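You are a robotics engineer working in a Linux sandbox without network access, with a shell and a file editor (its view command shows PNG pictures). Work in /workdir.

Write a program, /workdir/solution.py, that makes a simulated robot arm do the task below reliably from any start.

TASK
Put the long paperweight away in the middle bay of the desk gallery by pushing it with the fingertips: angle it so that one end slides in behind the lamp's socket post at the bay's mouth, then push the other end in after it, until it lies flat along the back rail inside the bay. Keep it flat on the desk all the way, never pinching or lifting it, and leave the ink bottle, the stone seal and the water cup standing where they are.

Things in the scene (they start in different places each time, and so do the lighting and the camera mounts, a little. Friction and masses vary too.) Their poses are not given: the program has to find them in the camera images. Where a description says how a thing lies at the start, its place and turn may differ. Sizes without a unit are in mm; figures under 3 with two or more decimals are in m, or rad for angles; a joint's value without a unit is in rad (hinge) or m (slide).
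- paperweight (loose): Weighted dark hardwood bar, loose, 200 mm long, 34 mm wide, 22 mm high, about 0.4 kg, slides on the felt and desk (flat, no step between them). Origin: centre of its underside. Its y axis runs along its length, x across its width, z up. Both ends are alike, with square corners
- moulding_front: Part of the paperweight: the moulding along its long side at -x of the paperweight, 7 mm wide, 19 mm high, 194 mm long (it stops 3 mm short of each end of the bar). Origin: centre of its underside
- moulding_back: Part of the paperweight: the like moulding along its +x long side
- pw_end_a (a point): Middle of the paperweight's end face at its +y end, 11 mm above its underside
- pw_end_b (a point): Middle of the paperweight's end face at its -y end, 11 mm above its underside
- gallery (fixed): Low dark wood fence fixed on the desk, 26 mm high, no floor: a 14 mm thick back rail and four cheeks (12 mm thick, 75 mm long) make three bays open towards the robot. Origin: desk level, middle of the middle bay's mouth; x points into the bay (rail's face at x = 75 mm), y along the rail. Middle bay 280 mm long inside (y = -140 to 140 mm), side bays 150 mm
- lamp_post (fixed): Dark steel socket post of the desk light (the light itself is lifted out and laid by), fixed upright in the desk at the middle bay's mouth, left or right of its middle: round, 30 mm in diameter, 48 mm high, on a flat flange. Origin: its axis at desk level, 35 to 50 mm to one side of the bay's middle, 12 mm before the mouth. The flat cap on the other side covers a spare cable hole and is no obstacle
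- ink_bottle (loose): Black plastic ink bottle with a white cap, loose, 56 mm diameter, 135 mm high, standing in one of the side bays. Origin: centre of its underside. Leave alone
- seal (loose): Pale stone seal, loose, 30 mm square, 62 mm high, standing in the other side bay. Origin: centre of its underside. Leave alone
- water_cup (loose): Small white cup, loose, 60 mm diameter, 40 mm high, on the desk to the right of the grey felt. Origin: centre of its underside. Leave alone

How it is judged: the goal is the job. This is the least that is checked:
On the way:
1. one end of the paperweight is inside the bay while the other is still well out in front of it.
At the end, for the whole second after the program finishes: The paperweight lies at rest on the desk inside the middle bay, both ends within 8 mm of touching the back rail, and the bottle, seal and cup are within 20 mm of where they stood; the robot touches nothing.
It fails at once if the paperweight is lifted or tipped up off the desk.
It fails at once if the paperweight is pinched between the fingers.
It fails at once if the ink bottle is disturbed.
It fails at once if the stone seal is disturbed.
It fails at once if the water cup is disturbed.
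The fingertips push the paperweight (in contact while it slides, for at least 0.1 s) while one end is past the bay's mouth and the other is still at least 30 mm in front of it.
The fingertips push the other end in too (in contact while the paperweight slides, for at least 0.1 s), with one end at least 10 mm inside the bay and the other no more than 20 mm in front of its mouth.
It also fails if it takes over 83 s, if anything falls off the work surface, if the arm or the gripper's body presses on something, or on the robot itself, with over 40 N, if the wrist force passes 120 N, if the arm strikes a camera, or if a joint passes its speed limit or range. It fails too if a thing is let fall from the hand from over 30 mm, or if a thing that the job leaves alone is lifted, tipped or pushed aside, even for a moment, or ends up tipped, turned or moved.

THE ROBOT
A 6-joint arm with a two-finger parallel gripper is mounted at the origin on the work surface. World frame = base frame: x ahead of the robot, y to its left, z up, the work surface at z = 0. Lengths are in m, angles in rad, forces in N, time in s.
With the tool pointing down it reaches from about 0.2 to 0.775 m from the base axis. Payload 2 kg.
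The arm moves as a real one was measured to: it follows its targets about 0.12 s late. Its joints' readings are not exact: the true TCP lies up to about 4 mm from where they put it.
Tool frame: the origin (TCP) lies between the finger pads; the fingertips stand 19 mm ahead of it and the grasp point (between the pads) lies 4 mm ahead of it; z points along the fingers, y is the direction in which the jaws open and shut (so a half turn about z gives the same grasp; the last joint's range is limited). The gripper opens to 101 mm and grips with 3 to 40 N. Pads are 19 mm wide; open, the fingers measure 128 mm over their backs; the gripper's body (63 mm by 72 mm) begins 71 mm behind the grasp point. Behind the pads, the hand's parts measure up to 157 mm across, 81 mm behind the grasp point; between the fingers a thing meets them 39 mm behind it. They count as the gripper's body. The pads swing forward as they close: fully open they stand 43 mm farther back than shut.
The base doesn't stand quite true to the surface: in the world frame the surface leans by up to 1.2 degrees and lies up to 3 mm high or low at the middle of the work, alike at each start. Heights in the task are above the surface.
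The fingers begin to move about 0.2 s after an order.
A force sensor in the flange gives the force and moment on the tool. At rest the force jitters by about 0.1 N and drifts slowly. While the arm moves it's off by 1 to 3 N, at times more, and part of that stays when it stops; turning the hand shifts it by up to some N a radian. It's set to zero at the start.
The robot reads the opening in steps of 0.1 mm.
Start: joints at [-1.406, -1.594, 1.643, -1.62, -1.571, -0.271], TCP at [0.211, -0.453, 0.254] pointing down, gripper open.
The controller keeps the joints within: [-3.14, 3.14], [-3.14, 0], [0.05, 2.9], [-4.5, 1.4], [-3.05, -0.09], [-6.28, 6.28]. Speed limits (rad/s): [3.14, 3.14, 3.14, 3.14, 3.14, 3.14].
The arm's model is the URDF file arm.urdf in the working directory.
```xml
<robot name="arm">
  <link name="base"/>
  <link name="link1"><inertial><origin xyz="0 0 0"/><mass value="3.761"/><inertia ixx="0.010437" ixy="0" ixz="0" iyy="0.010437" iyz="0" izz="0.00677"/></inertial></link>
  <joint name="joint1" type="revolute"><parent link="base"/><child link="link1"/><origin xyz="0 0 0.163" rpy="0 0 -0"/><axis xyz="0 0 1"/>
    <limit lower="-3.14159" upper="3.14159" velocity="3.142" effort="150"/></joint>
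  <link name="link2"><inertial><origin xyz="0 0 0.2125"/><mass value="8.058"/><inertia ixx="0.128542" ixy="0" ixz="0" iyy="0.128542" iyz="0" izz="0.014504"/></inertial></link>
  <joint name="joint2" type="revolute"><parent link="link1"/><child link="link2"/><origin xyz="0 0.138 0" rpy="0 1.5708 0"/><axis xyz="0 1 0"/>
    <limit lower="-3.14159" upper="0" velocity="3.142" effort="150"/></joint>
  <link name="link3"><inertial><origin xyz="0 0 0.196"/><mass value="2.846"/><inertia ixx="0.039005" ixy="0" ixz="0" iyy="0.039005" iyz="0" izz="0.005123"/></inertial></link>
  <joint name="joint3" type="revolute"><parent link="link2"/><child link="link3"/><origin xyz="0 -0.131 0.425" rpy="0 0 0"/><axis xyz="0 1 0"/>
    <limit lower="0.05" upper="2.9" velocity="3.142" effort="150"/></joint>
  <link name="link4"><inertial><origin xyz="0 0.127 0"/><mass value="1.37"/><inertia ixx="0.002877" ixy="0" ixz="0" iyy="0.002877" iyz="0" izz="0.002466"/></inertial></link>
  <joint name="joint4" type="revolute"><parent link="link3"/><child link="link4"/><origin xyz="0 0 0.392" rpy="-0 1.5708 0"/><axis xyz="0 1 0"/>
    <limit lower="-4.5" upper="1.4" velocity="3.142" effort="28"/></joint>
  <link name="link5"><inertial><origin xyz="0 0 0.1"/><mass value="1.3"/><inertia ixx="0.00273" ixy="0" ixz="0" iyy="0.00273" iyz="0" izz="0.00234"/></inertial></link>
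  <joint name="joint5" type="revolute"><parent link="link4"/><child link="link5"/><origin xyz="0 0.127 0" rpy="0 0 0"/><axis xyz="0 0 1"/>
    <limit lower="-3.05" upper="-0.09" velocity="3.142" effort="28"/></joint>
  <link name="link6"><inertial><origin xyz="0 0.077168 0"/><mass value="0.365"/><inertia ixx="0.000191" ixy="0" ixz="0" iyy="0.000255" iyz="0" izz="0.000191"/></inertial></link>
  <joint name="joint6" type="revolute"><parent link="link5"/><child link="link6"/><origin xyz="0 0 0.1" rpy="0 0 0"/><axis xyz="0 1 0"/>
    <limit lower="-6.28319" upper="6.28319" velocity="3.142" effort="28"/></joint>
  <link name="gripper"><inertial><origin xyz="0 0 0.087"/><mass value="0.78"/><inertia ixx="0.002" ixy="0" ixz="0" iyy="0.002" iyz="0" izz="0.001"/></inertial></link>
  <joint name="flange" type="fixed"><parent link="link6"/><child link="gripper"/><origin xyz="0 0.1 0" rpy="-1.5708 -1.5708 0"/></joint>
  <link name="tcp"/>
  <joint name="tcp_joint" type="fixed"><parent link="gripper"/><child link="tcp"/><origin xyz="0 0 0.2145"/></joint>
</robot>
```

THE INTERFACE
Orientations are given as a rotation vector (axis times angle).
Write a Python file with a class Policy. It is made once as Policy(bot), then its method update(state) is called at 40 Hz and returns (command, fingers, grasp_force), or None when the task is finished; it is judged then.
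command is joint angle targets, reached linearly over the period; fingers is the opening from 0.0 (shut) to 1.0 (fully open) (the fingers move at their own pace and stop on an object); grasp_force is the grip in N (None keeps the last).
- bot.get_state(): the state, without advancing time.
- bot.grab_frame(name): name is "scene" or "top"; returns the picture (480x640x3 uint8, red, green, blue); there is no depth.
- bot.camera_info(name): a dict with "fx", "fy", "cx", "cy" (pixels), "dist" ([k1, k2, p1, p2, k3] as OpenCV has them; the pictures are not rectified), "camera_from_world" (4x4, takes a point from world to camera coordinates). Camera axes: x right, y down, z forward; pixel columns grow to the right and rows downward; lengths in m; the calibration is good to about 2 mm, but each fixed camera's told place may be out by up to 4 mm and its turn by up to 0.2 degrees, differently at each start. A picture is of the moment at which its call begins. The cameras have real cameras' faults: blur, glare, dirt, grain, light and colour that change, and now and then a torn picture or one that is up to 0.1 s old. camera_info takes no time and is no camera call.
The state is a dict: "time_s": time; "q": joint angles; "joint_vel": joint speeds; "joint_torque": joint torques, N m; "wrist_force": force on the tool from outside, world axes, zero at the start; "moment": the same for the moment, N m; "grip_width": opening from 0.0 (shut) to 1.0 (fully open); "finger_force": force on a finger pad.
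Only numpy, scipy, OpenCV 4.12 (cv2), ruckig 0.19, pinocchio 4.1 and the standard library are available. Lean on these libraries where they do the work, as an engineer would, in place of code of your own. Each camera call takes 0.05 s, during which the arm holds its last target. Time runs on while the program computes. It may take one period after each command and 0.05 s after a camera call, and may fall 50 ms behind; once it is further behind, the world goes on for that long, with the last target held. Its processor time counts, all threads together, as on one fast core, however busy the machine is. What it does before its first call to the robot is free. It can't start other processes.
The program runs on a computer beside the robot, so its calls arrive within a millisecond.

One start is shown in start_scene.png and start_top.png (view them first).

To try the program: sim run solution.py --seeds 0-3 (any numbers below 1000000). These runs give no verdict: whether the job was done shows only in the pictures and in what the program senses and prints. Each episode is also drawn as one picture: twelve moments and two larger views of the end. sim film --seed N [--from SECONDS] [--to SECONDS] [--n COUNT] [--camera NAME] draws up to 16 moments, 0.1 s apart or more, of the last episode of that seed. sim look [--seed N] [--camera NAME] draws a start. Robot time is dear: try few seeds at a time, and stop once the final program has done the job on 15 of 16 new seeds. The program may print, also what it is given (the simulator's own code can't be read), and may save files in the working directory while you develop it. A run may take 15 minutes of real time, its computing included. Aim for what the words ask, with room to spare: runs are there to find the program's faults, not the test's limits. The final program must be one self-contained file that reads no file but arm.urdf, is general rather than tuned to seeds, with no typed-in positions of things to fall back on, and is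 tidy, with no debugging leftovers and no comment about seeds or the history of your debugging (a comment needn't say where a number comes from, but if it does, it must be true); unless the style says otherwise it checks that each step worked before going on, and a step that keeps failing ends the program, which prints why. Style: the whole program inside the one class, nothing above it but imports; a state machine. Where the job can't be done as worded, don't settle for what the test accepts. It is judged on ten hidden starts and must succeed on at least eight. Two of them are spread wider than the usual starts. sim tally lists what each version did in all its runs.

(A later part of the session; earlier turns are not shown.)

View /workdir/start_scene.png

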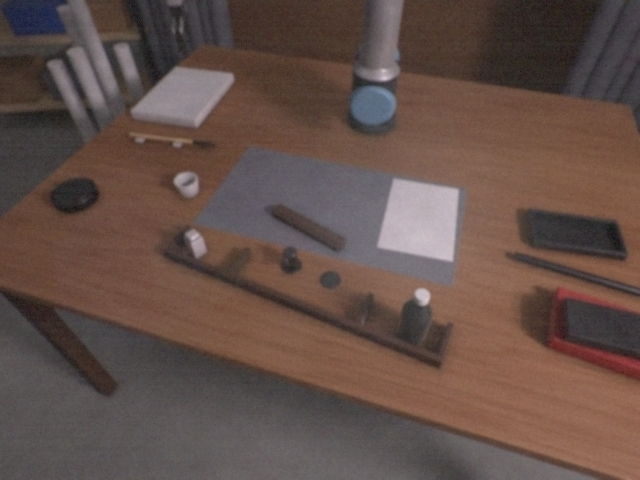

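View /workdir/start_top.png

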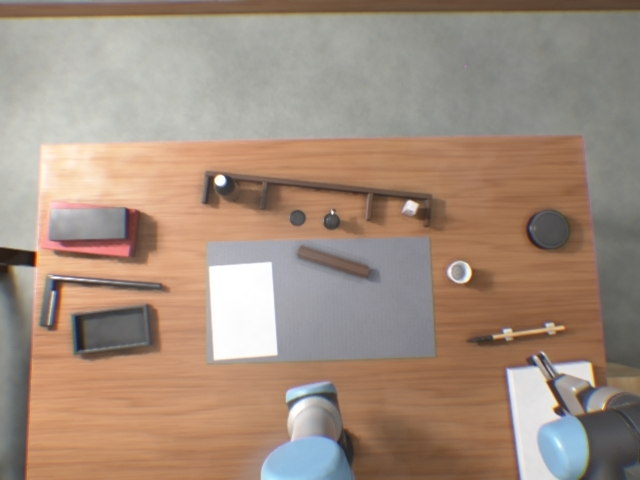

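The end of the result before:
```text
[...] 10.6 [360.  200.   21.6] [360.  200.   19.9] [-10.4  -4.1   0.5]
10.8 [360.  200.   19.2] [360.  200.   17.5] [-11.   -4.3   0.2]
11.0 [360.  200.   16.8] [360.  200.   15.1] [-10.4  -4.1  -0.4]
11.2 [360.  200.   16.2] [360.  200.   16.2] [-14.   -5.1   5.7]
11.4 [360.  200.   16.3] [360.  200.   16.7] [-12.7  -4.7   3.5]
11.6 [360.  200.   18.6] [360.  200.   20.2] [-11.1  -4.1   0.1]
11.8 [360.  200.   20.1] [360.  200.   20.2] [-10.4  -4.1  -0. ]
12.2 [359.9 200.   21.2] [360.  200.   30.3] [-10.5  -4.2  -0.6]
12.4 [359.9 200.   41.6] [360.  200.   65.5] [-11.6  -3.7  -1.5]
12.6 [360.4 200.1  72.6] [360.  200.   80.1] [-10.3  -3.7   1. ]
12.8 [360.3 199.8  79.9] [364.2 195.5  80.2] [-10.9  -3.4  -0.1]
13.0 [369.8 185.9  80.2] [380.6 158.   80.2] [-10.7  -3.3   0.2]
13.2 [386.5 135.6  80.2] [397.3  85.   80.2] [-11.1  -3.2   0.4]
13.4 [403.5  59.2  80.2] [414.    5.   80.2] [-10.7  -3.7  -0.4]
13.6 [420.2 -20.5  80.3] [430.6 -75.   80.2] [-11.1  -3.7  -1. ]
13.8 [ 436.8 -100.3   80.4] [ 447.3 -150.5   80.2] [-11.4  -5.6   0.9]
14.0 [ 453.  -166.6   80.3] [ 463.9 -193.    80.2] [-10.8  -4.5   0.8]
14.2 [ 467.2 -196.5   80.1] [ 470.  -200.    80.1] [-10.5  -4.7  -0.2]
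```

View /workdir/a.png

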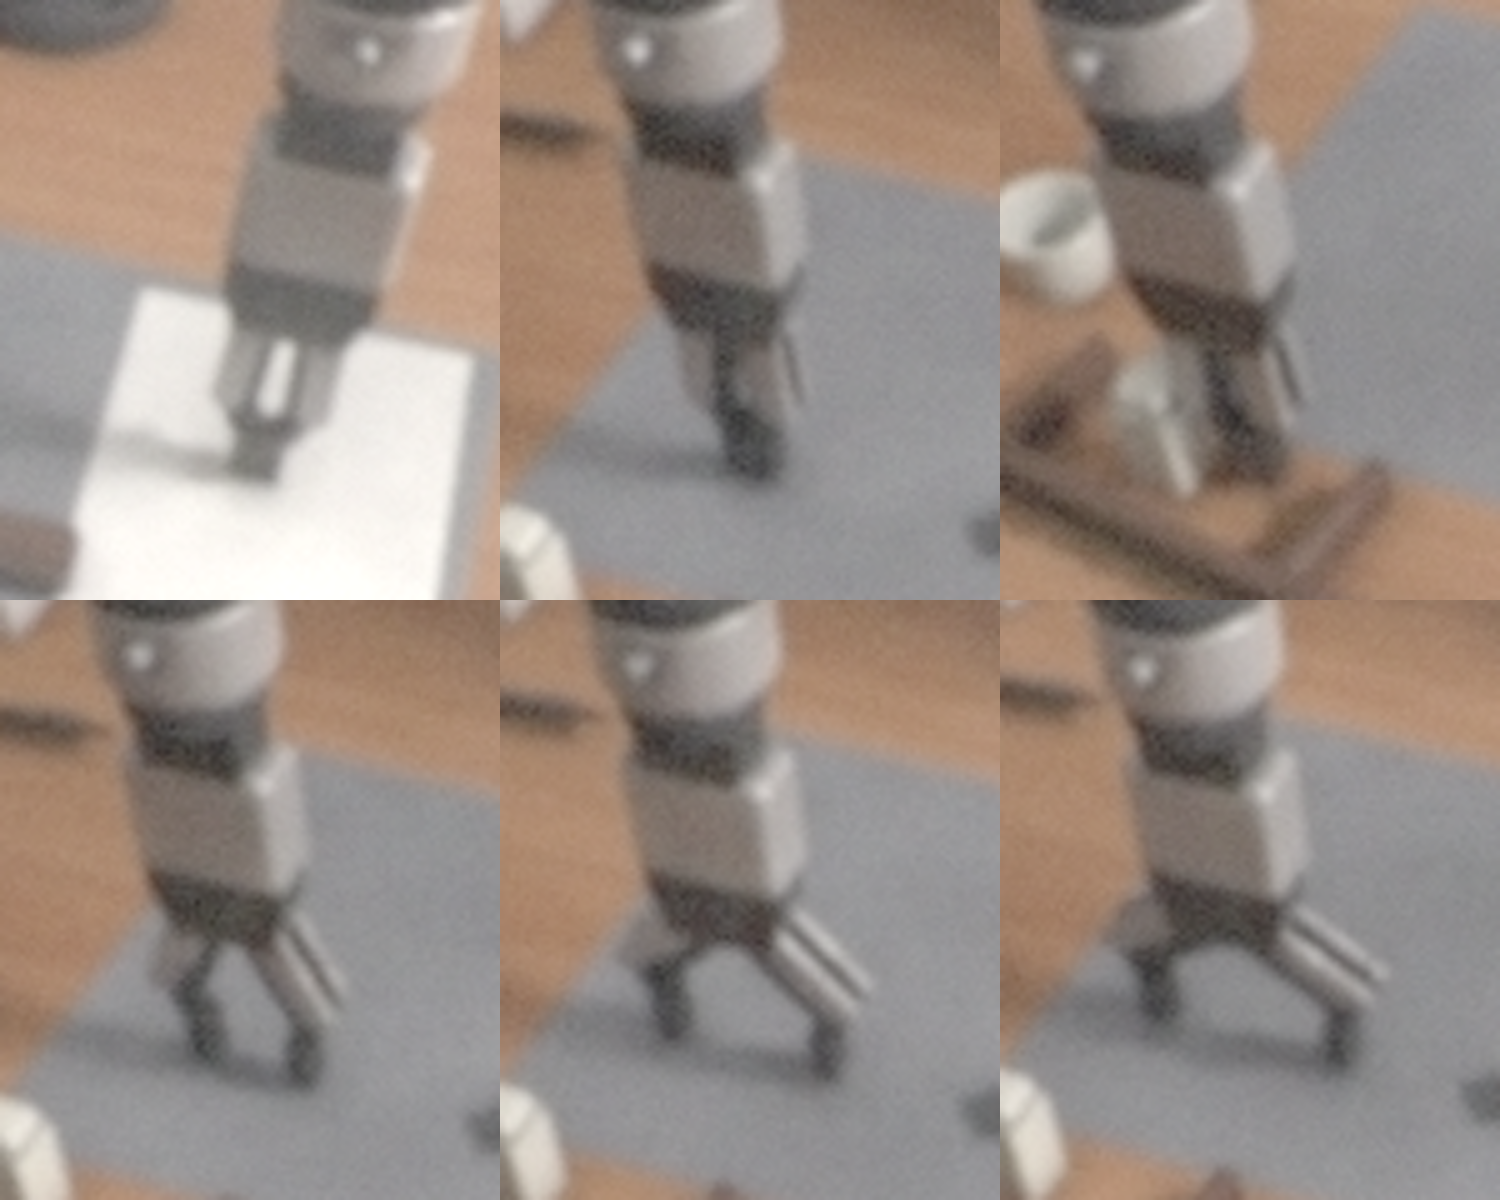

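```bash
cd /workdir; sim tally; cat > solution.py <<'E'
import cv2
import numpy as np
import pinocchio as pin
from ruckig import InputParameter, Ruckig, Trajectory


class Policy:
    """Pushes the paperweight (the "bar") into the gallery's middle bay.

    A state machine that looks, chooses one push, makes it and looks again:

        survey -> choose -> approach -> push -> withdraw -> inspect -> choose ... -> done

    Each state is a generator that yields once per control period and returns the
    name of the next state. The pushes are:

        side    spread fingertips on a long side: turn the bar and line it up with the
                lane that leads in behind the post
        end     shut fingertips on an end face: shift the bar, or slide it up that lane
        close   shut fingertips swing the trailing end in and seat the bar on the rail

    Planning is done in the bay frame: the gallery's frame, mirrored where needed so that
    the post is on the +y side. A pose there is (x, y, angle); the angle is zero along the
    rail and positive when the +y (leading) end is the deeper one. Units: m, rad, N, s.
    """

    PERIOD = 0.025
    TIME_LIMIT = 83.0
    PUSH_TIME = 10.0                # allowance for one push and the look after it
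    MAX_SETBACKS = 3

    # The things
    BAR_HALF_LENGTH, BAR_HALF_WIDTH, BAR_HEIGHT = 0.100, 0.017, 0.020
    BAY_DEPTH, BAY_HALF_LENGTH, SIDE_BAY = 0.075, 0.140, 0.150
    RAIL, CHEEK, FENCE_HEIGHT = 0.014, 0.012, 0.026
    POST_X, POST_RADIUS, POST_HEIGHT, FLANGE_RADIUS = -0.012, 0.015, 0.048, 0.0225
    CUP_RADIUS, CUP_HEIGHT = 0.030, 0.040

    # The hand
    SHUT, SPREAD, STROKE = 0.0, 0.7, 0.101
    TIP_AHEAD = {SHUT: 0.019, SPREAD: 0.0033}       # fingertips ahead of the TCP
    TIP_HALF_WIDTH, TIP_THICKNESS = 0.0095, 0.0135
    PUSH_HEIGHT, SLOW_HEIGHT, TRAVEL_HEIGHT = 0.005, 0.028, 0.080
    LOOK_X = 0.28                   # drawn back to here, the arm hides nothing

    # The pushes
    PUSH_SPEED, SEAT_SPEED = 0.045, 0.008
    JAM_FORCE, TOUCH_FORCE, SEAT_FORCE = 12.0, 3.0, 6.0
    RUN_UP = 0.015                  # the fingertips come down this far from the bar
    TURN_RADIUS = 0.110             # both fingertips stay on the bar in such a turn
    LANE_ANGLES = np.radians([29, 26, 32, 23])
    LANE_GAP = 0.012                # between bar and post on the way in
    LEAD_GOAL, LEAD_LEAST = 0.095, 0.072    # y of the leading corner before closing
    SEATED_GAP = 0.005

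    # The desk maps: each camera's picture projected onto the desk
    CAMERAS = ("top", "scene")
    MAP_CORNER, MAP_SHAPE, MAP_STEP = np.array([0.20, -0.60]), (700, 1150), 0.001

    def __init__(self, bot):
        self.model = pin.buildModelFromUrdf("arm.urdf")
        self.data = self.model.createData()
        self.tcp_frame = self.model.getFrameId("tcp")
        self.bot = bot
        self.eye, self.lookup = {}, {}
        for camera in self.CAMERAS:
            self.prepare_camera(camera, bot.camera_info(camera))
        self.shift = {camera: np.zeros(2) for camera in self.CAMERAS}
        self.maps = {}

        self.sensed = bot.get_state()
        self.joints = np.array(self.sensed["q"])
        self.target = self.hand_pose()
        self.opening = self.SHUT
        self.resting_force = np.array(self.sensed["wrist_force"])
        self.desk_z = None
        self.hand_offset = np.zeros(2)      # a place by the joints less that by the cameras
        self.offset_variance = np.eye(2) * 0.004 ** 2

        self.origin = self.yaw = self.mirror = self.post = self.cup = None
        self.bar = self.plan = self.pushed_to = None
        self.setbacks = 0
        self.reason = ""

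        self.states = {"survey": self.survey, "choose": self.choose,
                       "approach": self.approach, "push": self.push,
                       "withdraw": self.withdraw, "inspect": self.inspect}
        self.state = "survey"
        self.steps = self.survey()

    def update(self, state):
        self.sensed = state
        self.resting_force += 0.03 * self.force()   # the sensor's zero wanders
        while self.state in self.states:
            try:
                next(self.steps)
                return self.solve_joints(), self.opening, 10.0
            except StopIteration as finished:
                self.state = finished.value
                if self.state in self.states:
                    self.steps = self.states[self.state]()
        print(f"{self.state} after {state['time_s']:.1f} s: {self.reason}")
        return None

    # ------------------------------------------------------------------ states

    def survey(self):
        """Find the gallery, the post, the cup and the bar while the arm is out of view."""
        yield
        self.take_pictures(5)
        if not self.find_gallery():
            return self.setback("cannot make out the gallery and its post", "survey")
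        self.cup = self.find_cup()
        self.bar = self.search_bar()
        if self.bar is None:
            return self.setback("cannot find the paperweight", "survey")
        yield from self.move_to_lookout()
        return "choose"

    def choose(self):
        """Finish if the bar is home, else plan the next push from where it lies."""
        yield
        gaps = self.BAY_DEPTH - self.corners(self.bar)[2:, 0]
        if gaps.max() < self.SEATED_GAP and abs(self.bar[1]) < self.BAY_HALF_LENGTH / 2:
            self.reason = f"the paperweight is at the rail, gaps {np.round(gaps * 1000)} mm"
            return "done"
        if self.sensed["time_s"] > self.TIME_LIMIT - self.PUSH_TIME:
            self.reason = "no time left for another push"
            return "failed"
        self.plan = (self.plan_closing(self.bar) or self.plan_insertion(self.bar)
                     or self.plan_staging(self.bar))
        if self.plan is None:
            self.pushed_to = None
            return self.setback(f"no safe push from pose {np.round(self.bar, 3)}", "inspect")
        return "approach"

    def approach(self):
        """Bring the fingertips down beside the bar; the first time, feel for the desk."""
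        self.opening = self.plan["opening"]
        self.pushed_to = None
        path = self.plan["path"] = self.hand_path(self.plan["hand"])
        start = path[0]
        yield from self.move([*start[:2], self.target[2], start[3]])
        yield from self.move([*start[:2], self.tcp_height(self.SLOW_HEIGHT), start[3]])
        yield from self.settle()
        if abs(self.sensed["grip_width"] - self.opening) > 0.05:
            return self.setback("the fingers did not reach their opening", "withdraw")
        if not (yield from self.lower(self.PUSH_HEIGHT if self.desk_z is not None else 0.009,
                                      0.04, self.SEAT_FORCE)):
            return self.setback("the fingertips came down on something", "withdraw")
        if self.desk_z is None:
            if (yield from self.lower(-0.012, 0.007, self.TOUCH_FORCE)):
                return self.setback("did not feel the desk", "withdraw")
            self.desk_z = self.target[2] - self.TIP_AHEAD[self.opening]
            yield from self.move([*start[:2], self.tcp_height(self.PUSH_HEIGHT), start[3]])
        yield from self.settle()
        return "push"

    def push(self):
        """Run the planned push; a closing push creeps on until the rail stops the bar."""
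        path = self.plan["path"]
        path[:, 2] = self.target[2]
        free = yield from self.follow(path, self.PUSH_SPEED, self.JAM_FORCE)
        ahead = self.rotation(self.target[3])[:, 0] * self.plan["facing"]
        trouble = None if free else f"the {self.plan['kind']} push jammed"
        if free and self.plan["kind"] == "close":
            creep = np.array([self.target, self.target + [*(0.018 * ahead), 0, 0]])
            if (yield from self.follow(creep, self.SEAT_SPEED, self.SEAT_FORCE)):
                trouble = "did not feel the rail behind the paperweight"
        yield from self.wait(0.25)
        self.pushed_to = (self.hand_pose()[:2], ahead) if trouble is None else None
        yield from self.move(self.target - [*(0.006 * ahead), 0, 0])
        return self.setback(trouble, "withdraw") if trouble else "withdraw"

    def withdraw(self):
        """Lift straight up and clear the cameras' view."""
        yield from self.move([*self.target[:2], self.travel_z(), self.target[3]])
        yield from self.move_to_lookout()
        return "inspect"

    def inspect(self):
        """See where the bar has got to, and check that the push moved it."""
        yield from self.settle()
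        if self.setbacks > self.MAX_SETBACKS:
            return "failed"
        self.take_pictures(3)
        expected = self.plan["bar"][-1] if self.pushed_to else self.bar
        found = self.track_bar(expected)
        if found is None:
            found = self.search_bar()
        if found is None:
            return self.setback("lost sight of the paperweight", "inspect")
        self.bar = found
        if self.pushed_to and not self.register_hand():
            return self.setback("the paperweight is not where the fingertips left it", "choose")
        return "choose"

    def setback(self, reason, next_state):
        """Count a failed step; too many end the program, once the hand is clear."""
        print(f"{self.state}: {reason}")
        self.setbacks += 1
        self.reason = reason
        if self.setbacks > self.MAX_SETBACKS and next_state != "withdraw":
            return "failed"
        return next_state

    # ---------------------------------------------------------------- geometry

    @staticmethod
    def rotation(angle):
        return np.array([[np.cos(angle), -np.sin(angle)], [np.sin(angle), np.cos(angle)]])

    @staticmethod
    def axes(pose):
        """Unit vectors across (towards the rail) and along the bar, for one pose or many."""
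        sin, cos = np.sin(pose[..., 2]), np.cos(pose[..., 2])
        return np.stack([cos, -sin], -1), np.stack([sin, cos], -1)

    def corners(self, pose):
        """Front trailing, front leading, back trailing and back leading corner."""
        across, along = self.axes(pose)
        return np.stack([pose[..., :2] + a * self.BAR_HALF_WIDTH * across
                         + b * self.BAR_HALF_LENGTH * along
                         for a in (-1, 1) for b in (-1, 1)], -2)

    def to_world(self, pose):
        place = self.origin + self.rotation(self.yaw) @ (pose[:2] * [1, self.mirror])
        return np.array([*place, self.yaw - self.mirror * pose[2]])

    def to_bay(self, pose):
        place = self.rotation(-self.yaw) @ (pose[:2] - self.origin) * [1, self.mirror]
        angle = self.mirror * (self.yaw - pose[2])
        return np.array([*place, (angle + np.pi / 2) % np.pi - np.pi / 2])

    def hand_path(self, poses):
        """Bay-frame hand poses as (x, y, z, yaw) targets, with the least turn of the wrist."""
        world = np.array([self.to_world(pose) for pose in poses])
        half_turns = round((0.5 * self.target[3] - world[0, 2]) / np.pi)
        self.plan["facing"] = (-1) ** half_turns
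        return np.c_[world[:, :2] + self.hand_offset, np.zeros(len(world)),
                     world[:, 2] + half_turns * np.pi]

    def register_hand(self):
        """The pushed face lies where the fingertips stopped: learn the cameras' offset."""
        (place, ahead), self.pushed_to = self.pushed_to, None
        depth = self.BAR_HALF_LENGTH if self.plan["kind"] == "end" else self.BAR_HALF_WIDTH
        seen = self.to_world(self.bar)[:2] + self.hand_offset
        error = ahead @ (place - seen) + self.TIP_HALF_WIDTH + depth
        if abs(error) > 0.012:
            return False
        spread = self.offset_variance @ ahead
        gain = spread / (ahead @ spread + 0.0015 ** 2)
        self.hand_offset += gain * error
        self.offset_variance -= np.outer(gain, spread)
        return True

    # ---------------------------------------------------------------- planning

    @staticmethod
    def box_distance(points, low, high):
        """Distance from points to an axis-aligned rectangle, zero inside it."""
        outside = np.maximum(np.maximum(np.subtract(low, points), points - high), 0)
        return np.linalg.norm(outside, axis=-1)

    def bar_distance(self, poses, point):
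        across, along = self.axes(poses)
        offset = point - poses[..., :2]
        local = np.stack([(offset * across).sum(-1), (offset * along).sum(-1)], -1)
        half = np.array([self.BAR_HALF_WIDTH, self.BAR_HALF_LENGTH])
        return self.box_distance(local, -half, half)

    def side_bay_distance(self, points, inner_y):
        """Distance to the nearer side bay, taken as solid from |y| = inner_y outwards."""
        folded = np.stack([points[..., 0], np.abs(points[..., 1])], -1)
        outer_y = self.BAY_HALF_LENGTH + 2 * self.CHEEK + self.SIDE_BAY
        return self.box_distance(folded, [0, inner_y], [self.BAY_DEPTH, outer_y])

    def cup_distance(self, points):
        if self.cup is None:
            return np.inf
        return np.linalg.norm(points - self.cup, axis=-1).min() - self.CUP_RADIUS

    def post_gap(self, poses):
        return self.bar_distance(poses, self.post) - self.POST_RADIUS

    def is_safe(self, plan, post_margin):
        """Whether bar and hand keep clear of everything they must not touch."""
        bar, hand = plan["bar"], plan["hand"]
        corners = self.corners(bar)
        cheek_tips = [np.array([0, side * self.BAY_HALF_LENGTH]) for side in (-1, 1)]
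        if (self.post_gap(bar).min() < post_margin
                or min(self.bar_distance(bar, tip).min() for tip in cheek_tips) < 0.006
                or self.side_bay_distance(corners, self.BAY_HALF_LENGTH).min() < 0.006
                or self.cup_distance(corners) < 0.030):
            return False
        jaw, gap = self.axes(hand)[1], plan["opening"] * self.STROKE / 2
        # Fingertips, knuckles and body as pairs of discs: offset, radius, least |y| of
        # what stands in a side bay at that height, and whether the post and cup reach it
        for offset, radius, inner_y, low in (
                (gap + self.TIP_THICKNESS / 2, 0.018, self.BAY_HALF_LENGTH, True),
                (gap + 0.020, 0.022, self.BAY_HALF_LENGTH + self.CHEEK, True),
                (0.010, 0.045, self.BAY_HALF_LENGTH + self.CHEEK, False)):
            discs = np.stack([hand[:, :2] - offset * jaw, hand[:, :2] + offset * jaw])
            room = self.side_bay_distance(discs, inner_y).min()
            if low:
                to_post = np.linalg.norm(discs - self.post, axis=-1).min() - self.POST_RADIUS
                room = min(room, to_post, self.cup_distance(discs) - 0.008)
            if room < radius:
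                return False
        return True

    def with_run_up(self, hand):
        start = hand[0] - [*(self.RUN_UP * self.axes(hand[0])[0]), 0]
        return np.vstack([start, hand])

    def side_push(self, pose, direction, turn, straight):
        """An arc, then a straight, towards the rail (direction 1) or away from it (-1)."""
        angles = pose[2] + np.linspace(0, turn, 2 + int(abs(turn) / 0.03))
        radius = direction * np.copysign(self.TURN_RADIUS, turn)
        arc = np.c_[pose[0] + radius * (np.sin(angles) - np.sin(pose[2])),
                    pose[1] + radius * (np.cos(angles) - np.cos(pose[2])), angles]
        step = np.array([*(direction * self.axes(arc[-1])[0]), 0])
        bar = np.vstack([arc, arc[-1] + np.outer(np.linspace(0, straight, 20), step)])
        behind = direction * (self.BAR_HALF_WIDTH + self.TIP_HALF_WIDTH) * self.axes(bar)[0]
        hand = np.c_[bar[:, :2] - behind, bar[:, 2] + (direction < 0) * np.pi]
        return {"kind": "side", "opening": self.SPREAD, "bar": bar,
                "hand": self.with_run_up(hand)}

    def end_push(self, pose, distance):
        """A straight push along the bar; the rail, if met, steers the leading end."""
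        direction, along = np.sign(distance), self.axes(pose)[1]
        travel = np.linspace(0, distance, 2 + int(abs(distance) / 0.003))
        tail = pose[:2] + np.outer(travel - direction * self.BAR_HALF_LENGTH, along)
        angles = np.full(len(tail), pose[2])
        if direction > 0:
            room = self.BAY_DEPTH - self.BAR_HALF_WIDTH * np.cos(pose[2]) - tail[:, 0]
            steepest = np.arcsin(np.clip(room / (2 * self.BAR_HALF_LENGTH), -1, 1))
            angles = np.minimum(angles, steepest)
        bar = np.c_[tail, angles]
        bar[:, :2] += direction * self.BAR_HALF_LENGTH * self.axes(bar)[1]
        hand = np.c_[tail - direction * self.TIP_HALF_WIDTH * along,
                     np.full(len(tail), pose[2] - direction * np.pi / 2)]
        return {"kind": "end", "opening": self.SHUT, "bar": bar, "hand": self.with_run_up(hand)}

    def is_behind_post(self, pose):
        across, along = self.axes(pose)
        offset = self.post - pose[:2]
        return (offset @ across < -self.BAR_HALF_WIDTH
                and offset @ along < self.BAR_HALF_LENGTH)

    def plan_closing(self, pose):
        """Swing the trailing end in, once it will clear the cheek."""
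        corners = self.corners(pose)
        inside = corners[2, 0] > 0.010
        if not self.is_behind_post(pose) or (corners[3, 1] < self.LEAD_LEAST and not inside):
            return None
        y = min(corners[0, 1] + 0.045, self.post[1] - 0.065)
        face_x = corners[0, 0] + (y - corners[0, 1]) * np.tan(pose[2])
        first_x = face_x - self.TIP_HALF_WIDTH - self.TIP_THICKNESS * abs(np.tan(pose[2]))
        seated_x = self.BAY_DEPTH - self.BAR_HALF_WIDTH
        last_x = seated_x - self.BAR_HALF_WIDTH - self.TIP_HALF_WIDTH - 0.009
        hand = np.linspace([min(first_x - self.RUN_UP, last_x - 0.005), y, 0], [last_x, y, 0], 20)
        seated = np.array([[seated_x, corners[3, 1] - self.BAR_HALF_LENGTH, 0]])
        return {"kind": "close", "opening": self.SHUT, "bar": seated, "hand": hand}

    def plan_insertion(self, pose):
        """Slide the bar up the lane, if that leaves it ready to be closed."""
        bar = self.end_push(pose, 0.300)["bar"]
        lead_y = self.corners(bar)[:, 3, 1]
        beside = (self.post - bar[:, :2]) @ self.axes(pose)[1] < self.BAR_HALF_LENGTH - 0.010
        blocked = self.post_gap(bar) < np.where(beside, 0.002, 0.004)
        last = np.argmax(blocked | (lead_y > self.LEAD_GOAL)) - 1
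        if last < 2 or lead_y[last] < self.LEAD_LEAST + 0.006:
            return None
        plan = self.end_push(pose, 0.300 * last / (len(bar) - 1))
        ready = self.is_behind_post(plan["bar"][-1]) and self.is_safe(plan, 0.0)
        return plan if ready else None

    def plan_lining_up(self, pose, angle, margin):
        """Turn the bar to the given angle and push it across into the lane."""
        turned = self.side_push(pose, 1, angle - pose[2], 0)["bar"][-1]
        gap = ((turned[:2] - self.post) @ self.axes(turned)[0]
               - self.BAR_HALF_WIDTH - self.POST_RADIUS)
        if gap > self.LANE_GAP + 0.004:
            return None
        plan = self.side_push(pose, 1, angle - pose[2], max(self.LANE_GAP - gap, 0))
        margin = min(margin, self.post_gap(pose) - 0.001, self.LANE_GAP + 0.004 if gap > 0 else 1)
        usable = self.is_safe(plan, margin) and self.plan_insertion(plan["bar"][-1])
        return plan if usable else None

    def plan_staging(self, pose):
        """The first push of the shortest sequence that gets the bar into the lane.

        Before lining up, the bar may be drawn back from the gallery and shifted along its
        length. Those pushes are planned with more room than lining up then needs.
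        """
        draws = [None, (0.25, 0), (0, 0.03), (0.5, 0), (0.25, 0.03), (0, 0.06), (0.75, 0)]
        shifts = [0] + [side * d for d in np.arange(0.02, 0.25, 0.015) for side in (-1, 1)]
        options = sorted(((draw, shift) for draw in draws for shift in shifts),
                         key=lambda option: (option[0] is not None) + (option[1] != 0))
        for draw, shift in options:
            pushes, staged = [], pose
            if draw:
                pushes.append(self.side_push(staged, -1, *draw))
                staged = pushes[-1]["bar"][-1]
            if shift:
                pushes.append(self.end_push(staged, shift))
                staged = pushes[-1]["bar"][-1]
            margin = min(0.010, self.post_gap(pose) - 0.002)
            if not all(self.is_safe(push, margin) for push in pushes):
                continue
            for angle in self.LANE_ANGLES[:2] if pushes else self.LANE_ANGLES:
                lining_up = self.plan_lining_up(staged, angle, 0.022 if pushes else 0.009)
                if lining_up:
                    return pushes[0] if pushes else lining_up
        return None

    # ------------------------------------------------------------------ motion

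    def tcp(self, joints):
        pin.framesForwardKinematics(self.model, self.data, joints)
        return self.data.oMf[self.tcp_frame]

    def hand_pose(self):
        """The TCP's (x, y, z, yaw) by the joints' readings."""
        tcp = self.tcp(np.array(self.sensed["q"]))
        return np.array([*tcp.translation, np.arctan2(tcp.rotation[1, 0], tcp.rotation[0, 0])])

    def solve_joints(self):
        """Joint angles that put the tool, pointing down, at the target."""
        wanted = pin.rpy.rpyToMatrix(np.pi, 0.0, self.target[3])
        for _ in range(10):
            tcp = self.tcp(self.joints)
            error = np.r_[self.target[:3] - tcp.translation, pin.log3(wanted @ tcp.rotation.T)]
            if np.abs(error).max() < 1e-6:
                break
            jacobian = pin.computeFrameJacobian(self.model, self.data, self.joints,
                                                self.tcp_frame, pin.LOCAL_WORLD_ALIGNED)
            self.joints = self.joints + np.linalg.solve(jacobian, error)
        return self.joints

    def force(self):
        return np.array(self.sensed["wrist_force"]) - self.resting_force

    def tcp_height(self, tip_height):
        return (self.desk_z or 0.0) + tip_height + self.TIP_AHEAD[self.opening]

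    def travel_z(self):
        return self.TRAVEL_HEIGHT + self.TIP_AHEAD[self.SHUT]

    def profile(self, start, goal, speed, acceleration):
        """Jerk-limited positions from start to goal, one for each period."""
        request = InputParameter(len(start))
        request.current_position, request.target_position = list(start), list(goal)
        request.max_velocity, request.max_acceleration = speed, acceleration
        request.max_jerk = [10 * a for a in acceleration]
        trajectory = Trajectory(len(start))
        Ruckig(len(start)).calculate(request, trajectory)
        for step in range(1, int(trajectory.duration / self.PERIOD) + 2):
            yield np.array(trajectory.at_time(min(step * self.PERIOD, trajectory.duration))[0])

    def move(self, goal):
        """A straight move through free space."""
        start, change = self.target, np.array(goal) - self.target
        length = max(np.linalg.norm(change[:3]), 0.2 * abs(change[3]), 1e-6)
        for done in self.profile([0.0], [length], [0.40], [1.2]):
            self.target = start + change * done / length
            yield

    def move_to_lookout(self):
        y = np.clip(self.target[1], -0.15, 0.15)
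        yield from self.move([self.LOOK_X, y, self.travel_z(), self.target[3]])

    def follow(self, path, speed, force_limit):
        """Follow a path; if the force limit is met, stop there and return False."""
        lengths = np.r_[0, np.cumsum(np.linalg.norm(np.diff(path[:, :3], axis=0), axis=1))]
        for done in self.profile([0.0], [lengths[-1]], [speed], [0.3]):
            if np.linalg.norm(self.force()) > force_limit:
                self.target = np.array([*self.hand_pose()[:3], self.target[3]])
                return False
            self.target = np.array([np.interp(done[0], lengths, column) for column in path.T])
            yield
        return True

    def lower(self, tip_height, speed, force_limit):
        goal = [*self.target[:2], self.tcp_height(tip_height), self.target[3]]
        return (yield from self.follow(np.array([self.target, goal]), speed, force_limit))

    def wait(self, seconds):
        for _ in range(round(seconds / self.PERIOD)):
            yield

    def settle(self):
        """Let the arm catch up with its target, and take the force then as zero."""
        yield from self.wait(0.15)
        forces = []
        for _ in range(4):
            yield
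            forces.append(self.sensed["wrist_force"])
        self.resting_force = np.mean(forces, axis=0)

    # ------------------------------------------------------------------ vision

    def prepare_camera(self, camera, info):
        """Work out which pixel shows each cell of the desk map."""
        pose = np.array(info["camera_from_world"])
        self.eye[camera] = -pose[:3, :3].T @ pose[:3, 3]
        intrinsics = np.array([[info["fx"], 0, info["cx"]], [0, info["fy"], info["cy"]], [0, 0, 1]])
        camera_from_cell = np.c_[pose[:3, 1] * self.MAP_STEP, pose[:3, 0] * self.MAP_STEP,
                                 pose[:3, :2] @ self.MAP_CORNER + pose[:3, 3]]
        self.lookup[camera] = cv2.initUndistortRectifyMap(
            intrinsics, np.array(info["dist"]), np.linalg.inv(camera_from_cell), np.eye(3),
            self.MAP_SHAPE[::-1], cv2.CV_32FC1)

    def take_pictures(self, count):
        """Make desk maps of log brightness and two colour contrasts from median pictures."""
        mix = np.array([[0.2, 0.2, 0.2], [1.5, -1.5, 0.0], [0.0, 1.0, -1.0]])
        for camera in self.CAMERAS:
            frames = np.sort([self.bot.grab_frame(camera) for _ in range(count)], axis=0)
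            picture = frames[1:-1].mean(axis=0, dtype=np.float32)
            features = cv2.transform(cv2.log(picture + 0.25 * float(picture.mean())), mix)
            self.maps[camera] = cv2.remap(features, *self.lookup[camera], cv2.INTER_CUBIC,
                                          borderMode=cv2.BORDER_REPLICATE)

    def patch(self, camera, pose, half_cells, step):
        """The desk map around a world pose: rows run along its x axis, columns along y."""
        axes = self.rotation(pose[2]) * step
        first = pose[:2] + self.shift[camera] - axes @ half_cells - self.MAP_CORNER
        matrix = np.c_[axes[::-1, ::-1], first[::-1]] / self.MAP_STEP
        size = tuple(int(2 * n + 1) for n in half_cells[::-1])
        return cv2.warpAffine(self.maps[camera], matrix, size, borderMode=cv2.BORDER_REPLICATE,
                              flags=cv2.INTER_LINEAR | cv2.WARP_INVERSE_MAP)

    def parallax(self, camera, place, height):
        """How far from its foot something of this height shows in the desk map."""
        eye = self.eye[camera]
        return (place - eye[:2]) * height / (eye[2] - height)

    def edge_scores(self, camera, boxes, height, pose, reach, step):
        """Mean edge strength on the boxes' outlines, for every shift of the pose in reach.

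        Boxes are (low corner, high corner) in the pose's frame. Returns one map per side.
        """
        reach = np.round(np.array(reach) / step).astype(int)
        half = reach + np.ceil((np.abs(boxes).max(axis=(0, 1)) + 0.030) / step).astype(int)
        patch = self.patch(camera, pose, half, step)
        turn, run = self.rotation(pose[2]), int(0.020 / step) | 1
        gap = max(round(0.002 / step), 1)
        scores = []
        for axis in (0, 1):
            smooth = cv2.blur(patch, (run, 1) if axis == 0 else (1, run))
            change = np.roll(smooth, gap, axis) - np.roll(smooth, -gap, axis)
            strength = cv2.sqrt(cv2.transform(change * change, np.ones((1, 3))))
            sums = cv2.integral(cv2.log(1 + strength / 0.05))
            for box in np.array(boxes):
                for side, outward in ((0, -1), (1, 1)):
                    ends = box.copy()
                    ends[:, axis] = box[side, axis]
                    lean = turn.T @ self.parallax(camera, pose[:2] + turn @ ends.mean(0), height)
                    if lean[axis] * outward > 0:    # the top edge makes the outline here
                        ends += lean
                    ends[:, 1 - axis] += [0.007, -0.007]
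                    (r0, c0), (r1, c1) = (np.round(ends / step).astype(int) + half - reach
                                          + [[0, 0], [1, 1]])
                    rows, columns = 2 * reach + 1
                    total = sum(sign * sums[r:r + rows, c:c + columns] for sign, r, c in
                                ((1, r1, c1), (-1, r0, c1), (-1, r1, c0), (1, r0, c0)))
                    scores.append(total / ((r1 - r0) * (c1 - c0)))
        return np.array(scores)

    def best_pose(self, score, guess, turns, step):
        """The pose, and its score, that does best among turns and shifts of the guess."""
        best = (-np.inf, None)
        for turn in turns:
            pose = guess + [0, 0, turn]
            scores = score(pose)
            cell = np.array(np.unravel_index(scores.argmax(), scores.shape))
            pose[:2] += self.rotation(pose[2]) @ (cell - np.array(scores.shape) // 2) * step
            best = max(best, (scores.max(), pose), key=lambda result: result[0])
        return best

    def fit_bar(self, guess, reach, turns, step):
        half = np.array([self.BAR_HALF_WIDTH, self.BAR_HALF_LENGTH])
        weights = np.array([1.0, 1.0, 0.6, 0.6]) / 3.2

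        def score(pose):
            total = sum(share * np.tensordot(weights, self.edge_scores(
                camera, [(-half, half)], self.BAR_HEIGHT, pose, reach, step), 1)
                for camera, share in zip(self.CAMERAS, (0.65, 0.35)))
            # The rail looks much like the bar, but the bar cannot lie in it
            rows, columns = np.indices(total.shape) - np.array(total.shape)[:, None, None] // 2
            turn = pose[2] - self.yaw
            depth = (self.corners(self.to_bay(pose))[:, 0].max()
                     + step * (rows * np.cos(turn) - columns * np.sin(turn)))
            return np.where(depth < self.BAY_DEPTH + 0.003, total, 0)

        return self.best_pose(score, guess, np.radians(turns), step)

    def track_bar(self, expected):
        """The bar's pose in the bay frame, if it is seen near the expected one."""
        _, rough = self.fit_bar(self.to_world(expected), (0.024, 0.030), np.arange(-12, 13), 0.002)
        self.quality, pose = self.fit_bar(rough, (0.004, 0.004), np.arange(-4, 5) * 0.3, 0.001)
        return self.to_bay(pose) if self.quality > 0.7 else None

    def search_bar(self):
        """Look for the bar anywhere in and before the middle bay."""
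        guess = self.to_world(np.array([-0.100, 0.0, 0.0]))
        _, rough = self.fit_bar(guess, (0.170, 0.200), np.arange(-50, 51, 2.5), 0.003)
        return self.track_bar(self.to_bay(rough))

    def ring_scores(self, camera, pose, half_cells, radius, step):
        """How each feature differs just outside a circle from just inside, at each cell."""
        span = int((radius + 0.008) / step)
        distance = np.hypot(*np.mgrid[-span:span + 1, -span:span + 1]) * step - radius
        outside, inside = (np.exp(-((distance - at) / 0.002) ** 2) for at in (0.003, -0.003))
        kernel = outside / outside.sum() - inside / inside.sum()
        patch = self.patch(camera, pose, np.add(half_cells, span), step)
        return cv2.filter2D(patch, -1, kernel)[span:-span, span:-span]

    def find_gallery(self):
        """The fence gives the gallery's turn; the post's flange and the cap give its place."""
        self.shift = {camera: np.zeros(2) for camera in self.CAMERAS}
        inner = self.BAY_HALF_LENGTH
        outer = inner + self.CHEEK + self.SIDE_BAY
        boxes = [((self.BAY_DEPTH, -outer - self.CHEEK),
                  (self.BAY_DEPTH + self.RAIL, outer + self.CHEEK))]
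        boxes += [((0, y), (self.BAY_DEPTH, y + self.CHEEK))
                  for y in (inner, outer, -inner - self.CHEEK, -outer - self.CHEEK)]
        weights = np.r_[4, 4, np.zeros(10), np.ones(8)] / 16

        def fit(guess, reach, turns, step):
            def score(pose):
                sides = self.edge_scores("top", boxes, self.FENCE_HEIGHT, pose, reach, step)
                return np.tensordot(weights, sides, 1)
            return self.best_pose(score, guess, np.radians(turns), step)[1]

        return False

    def find_cup(self):
        return None
E
```

```text
version 1, grab.py: 12 runs, on seeds 0-11; peak wrist force 0 N, highest fall 0 mm, largest shift of a thing to be left alone 0 mm
version 2, probe.py: 1 runs, on seeds 0; peak wrist force 26 N, highest fall 0 mm, largest shift of a thing to be left alone 5 mm
The program as it stands hasn't run.
```

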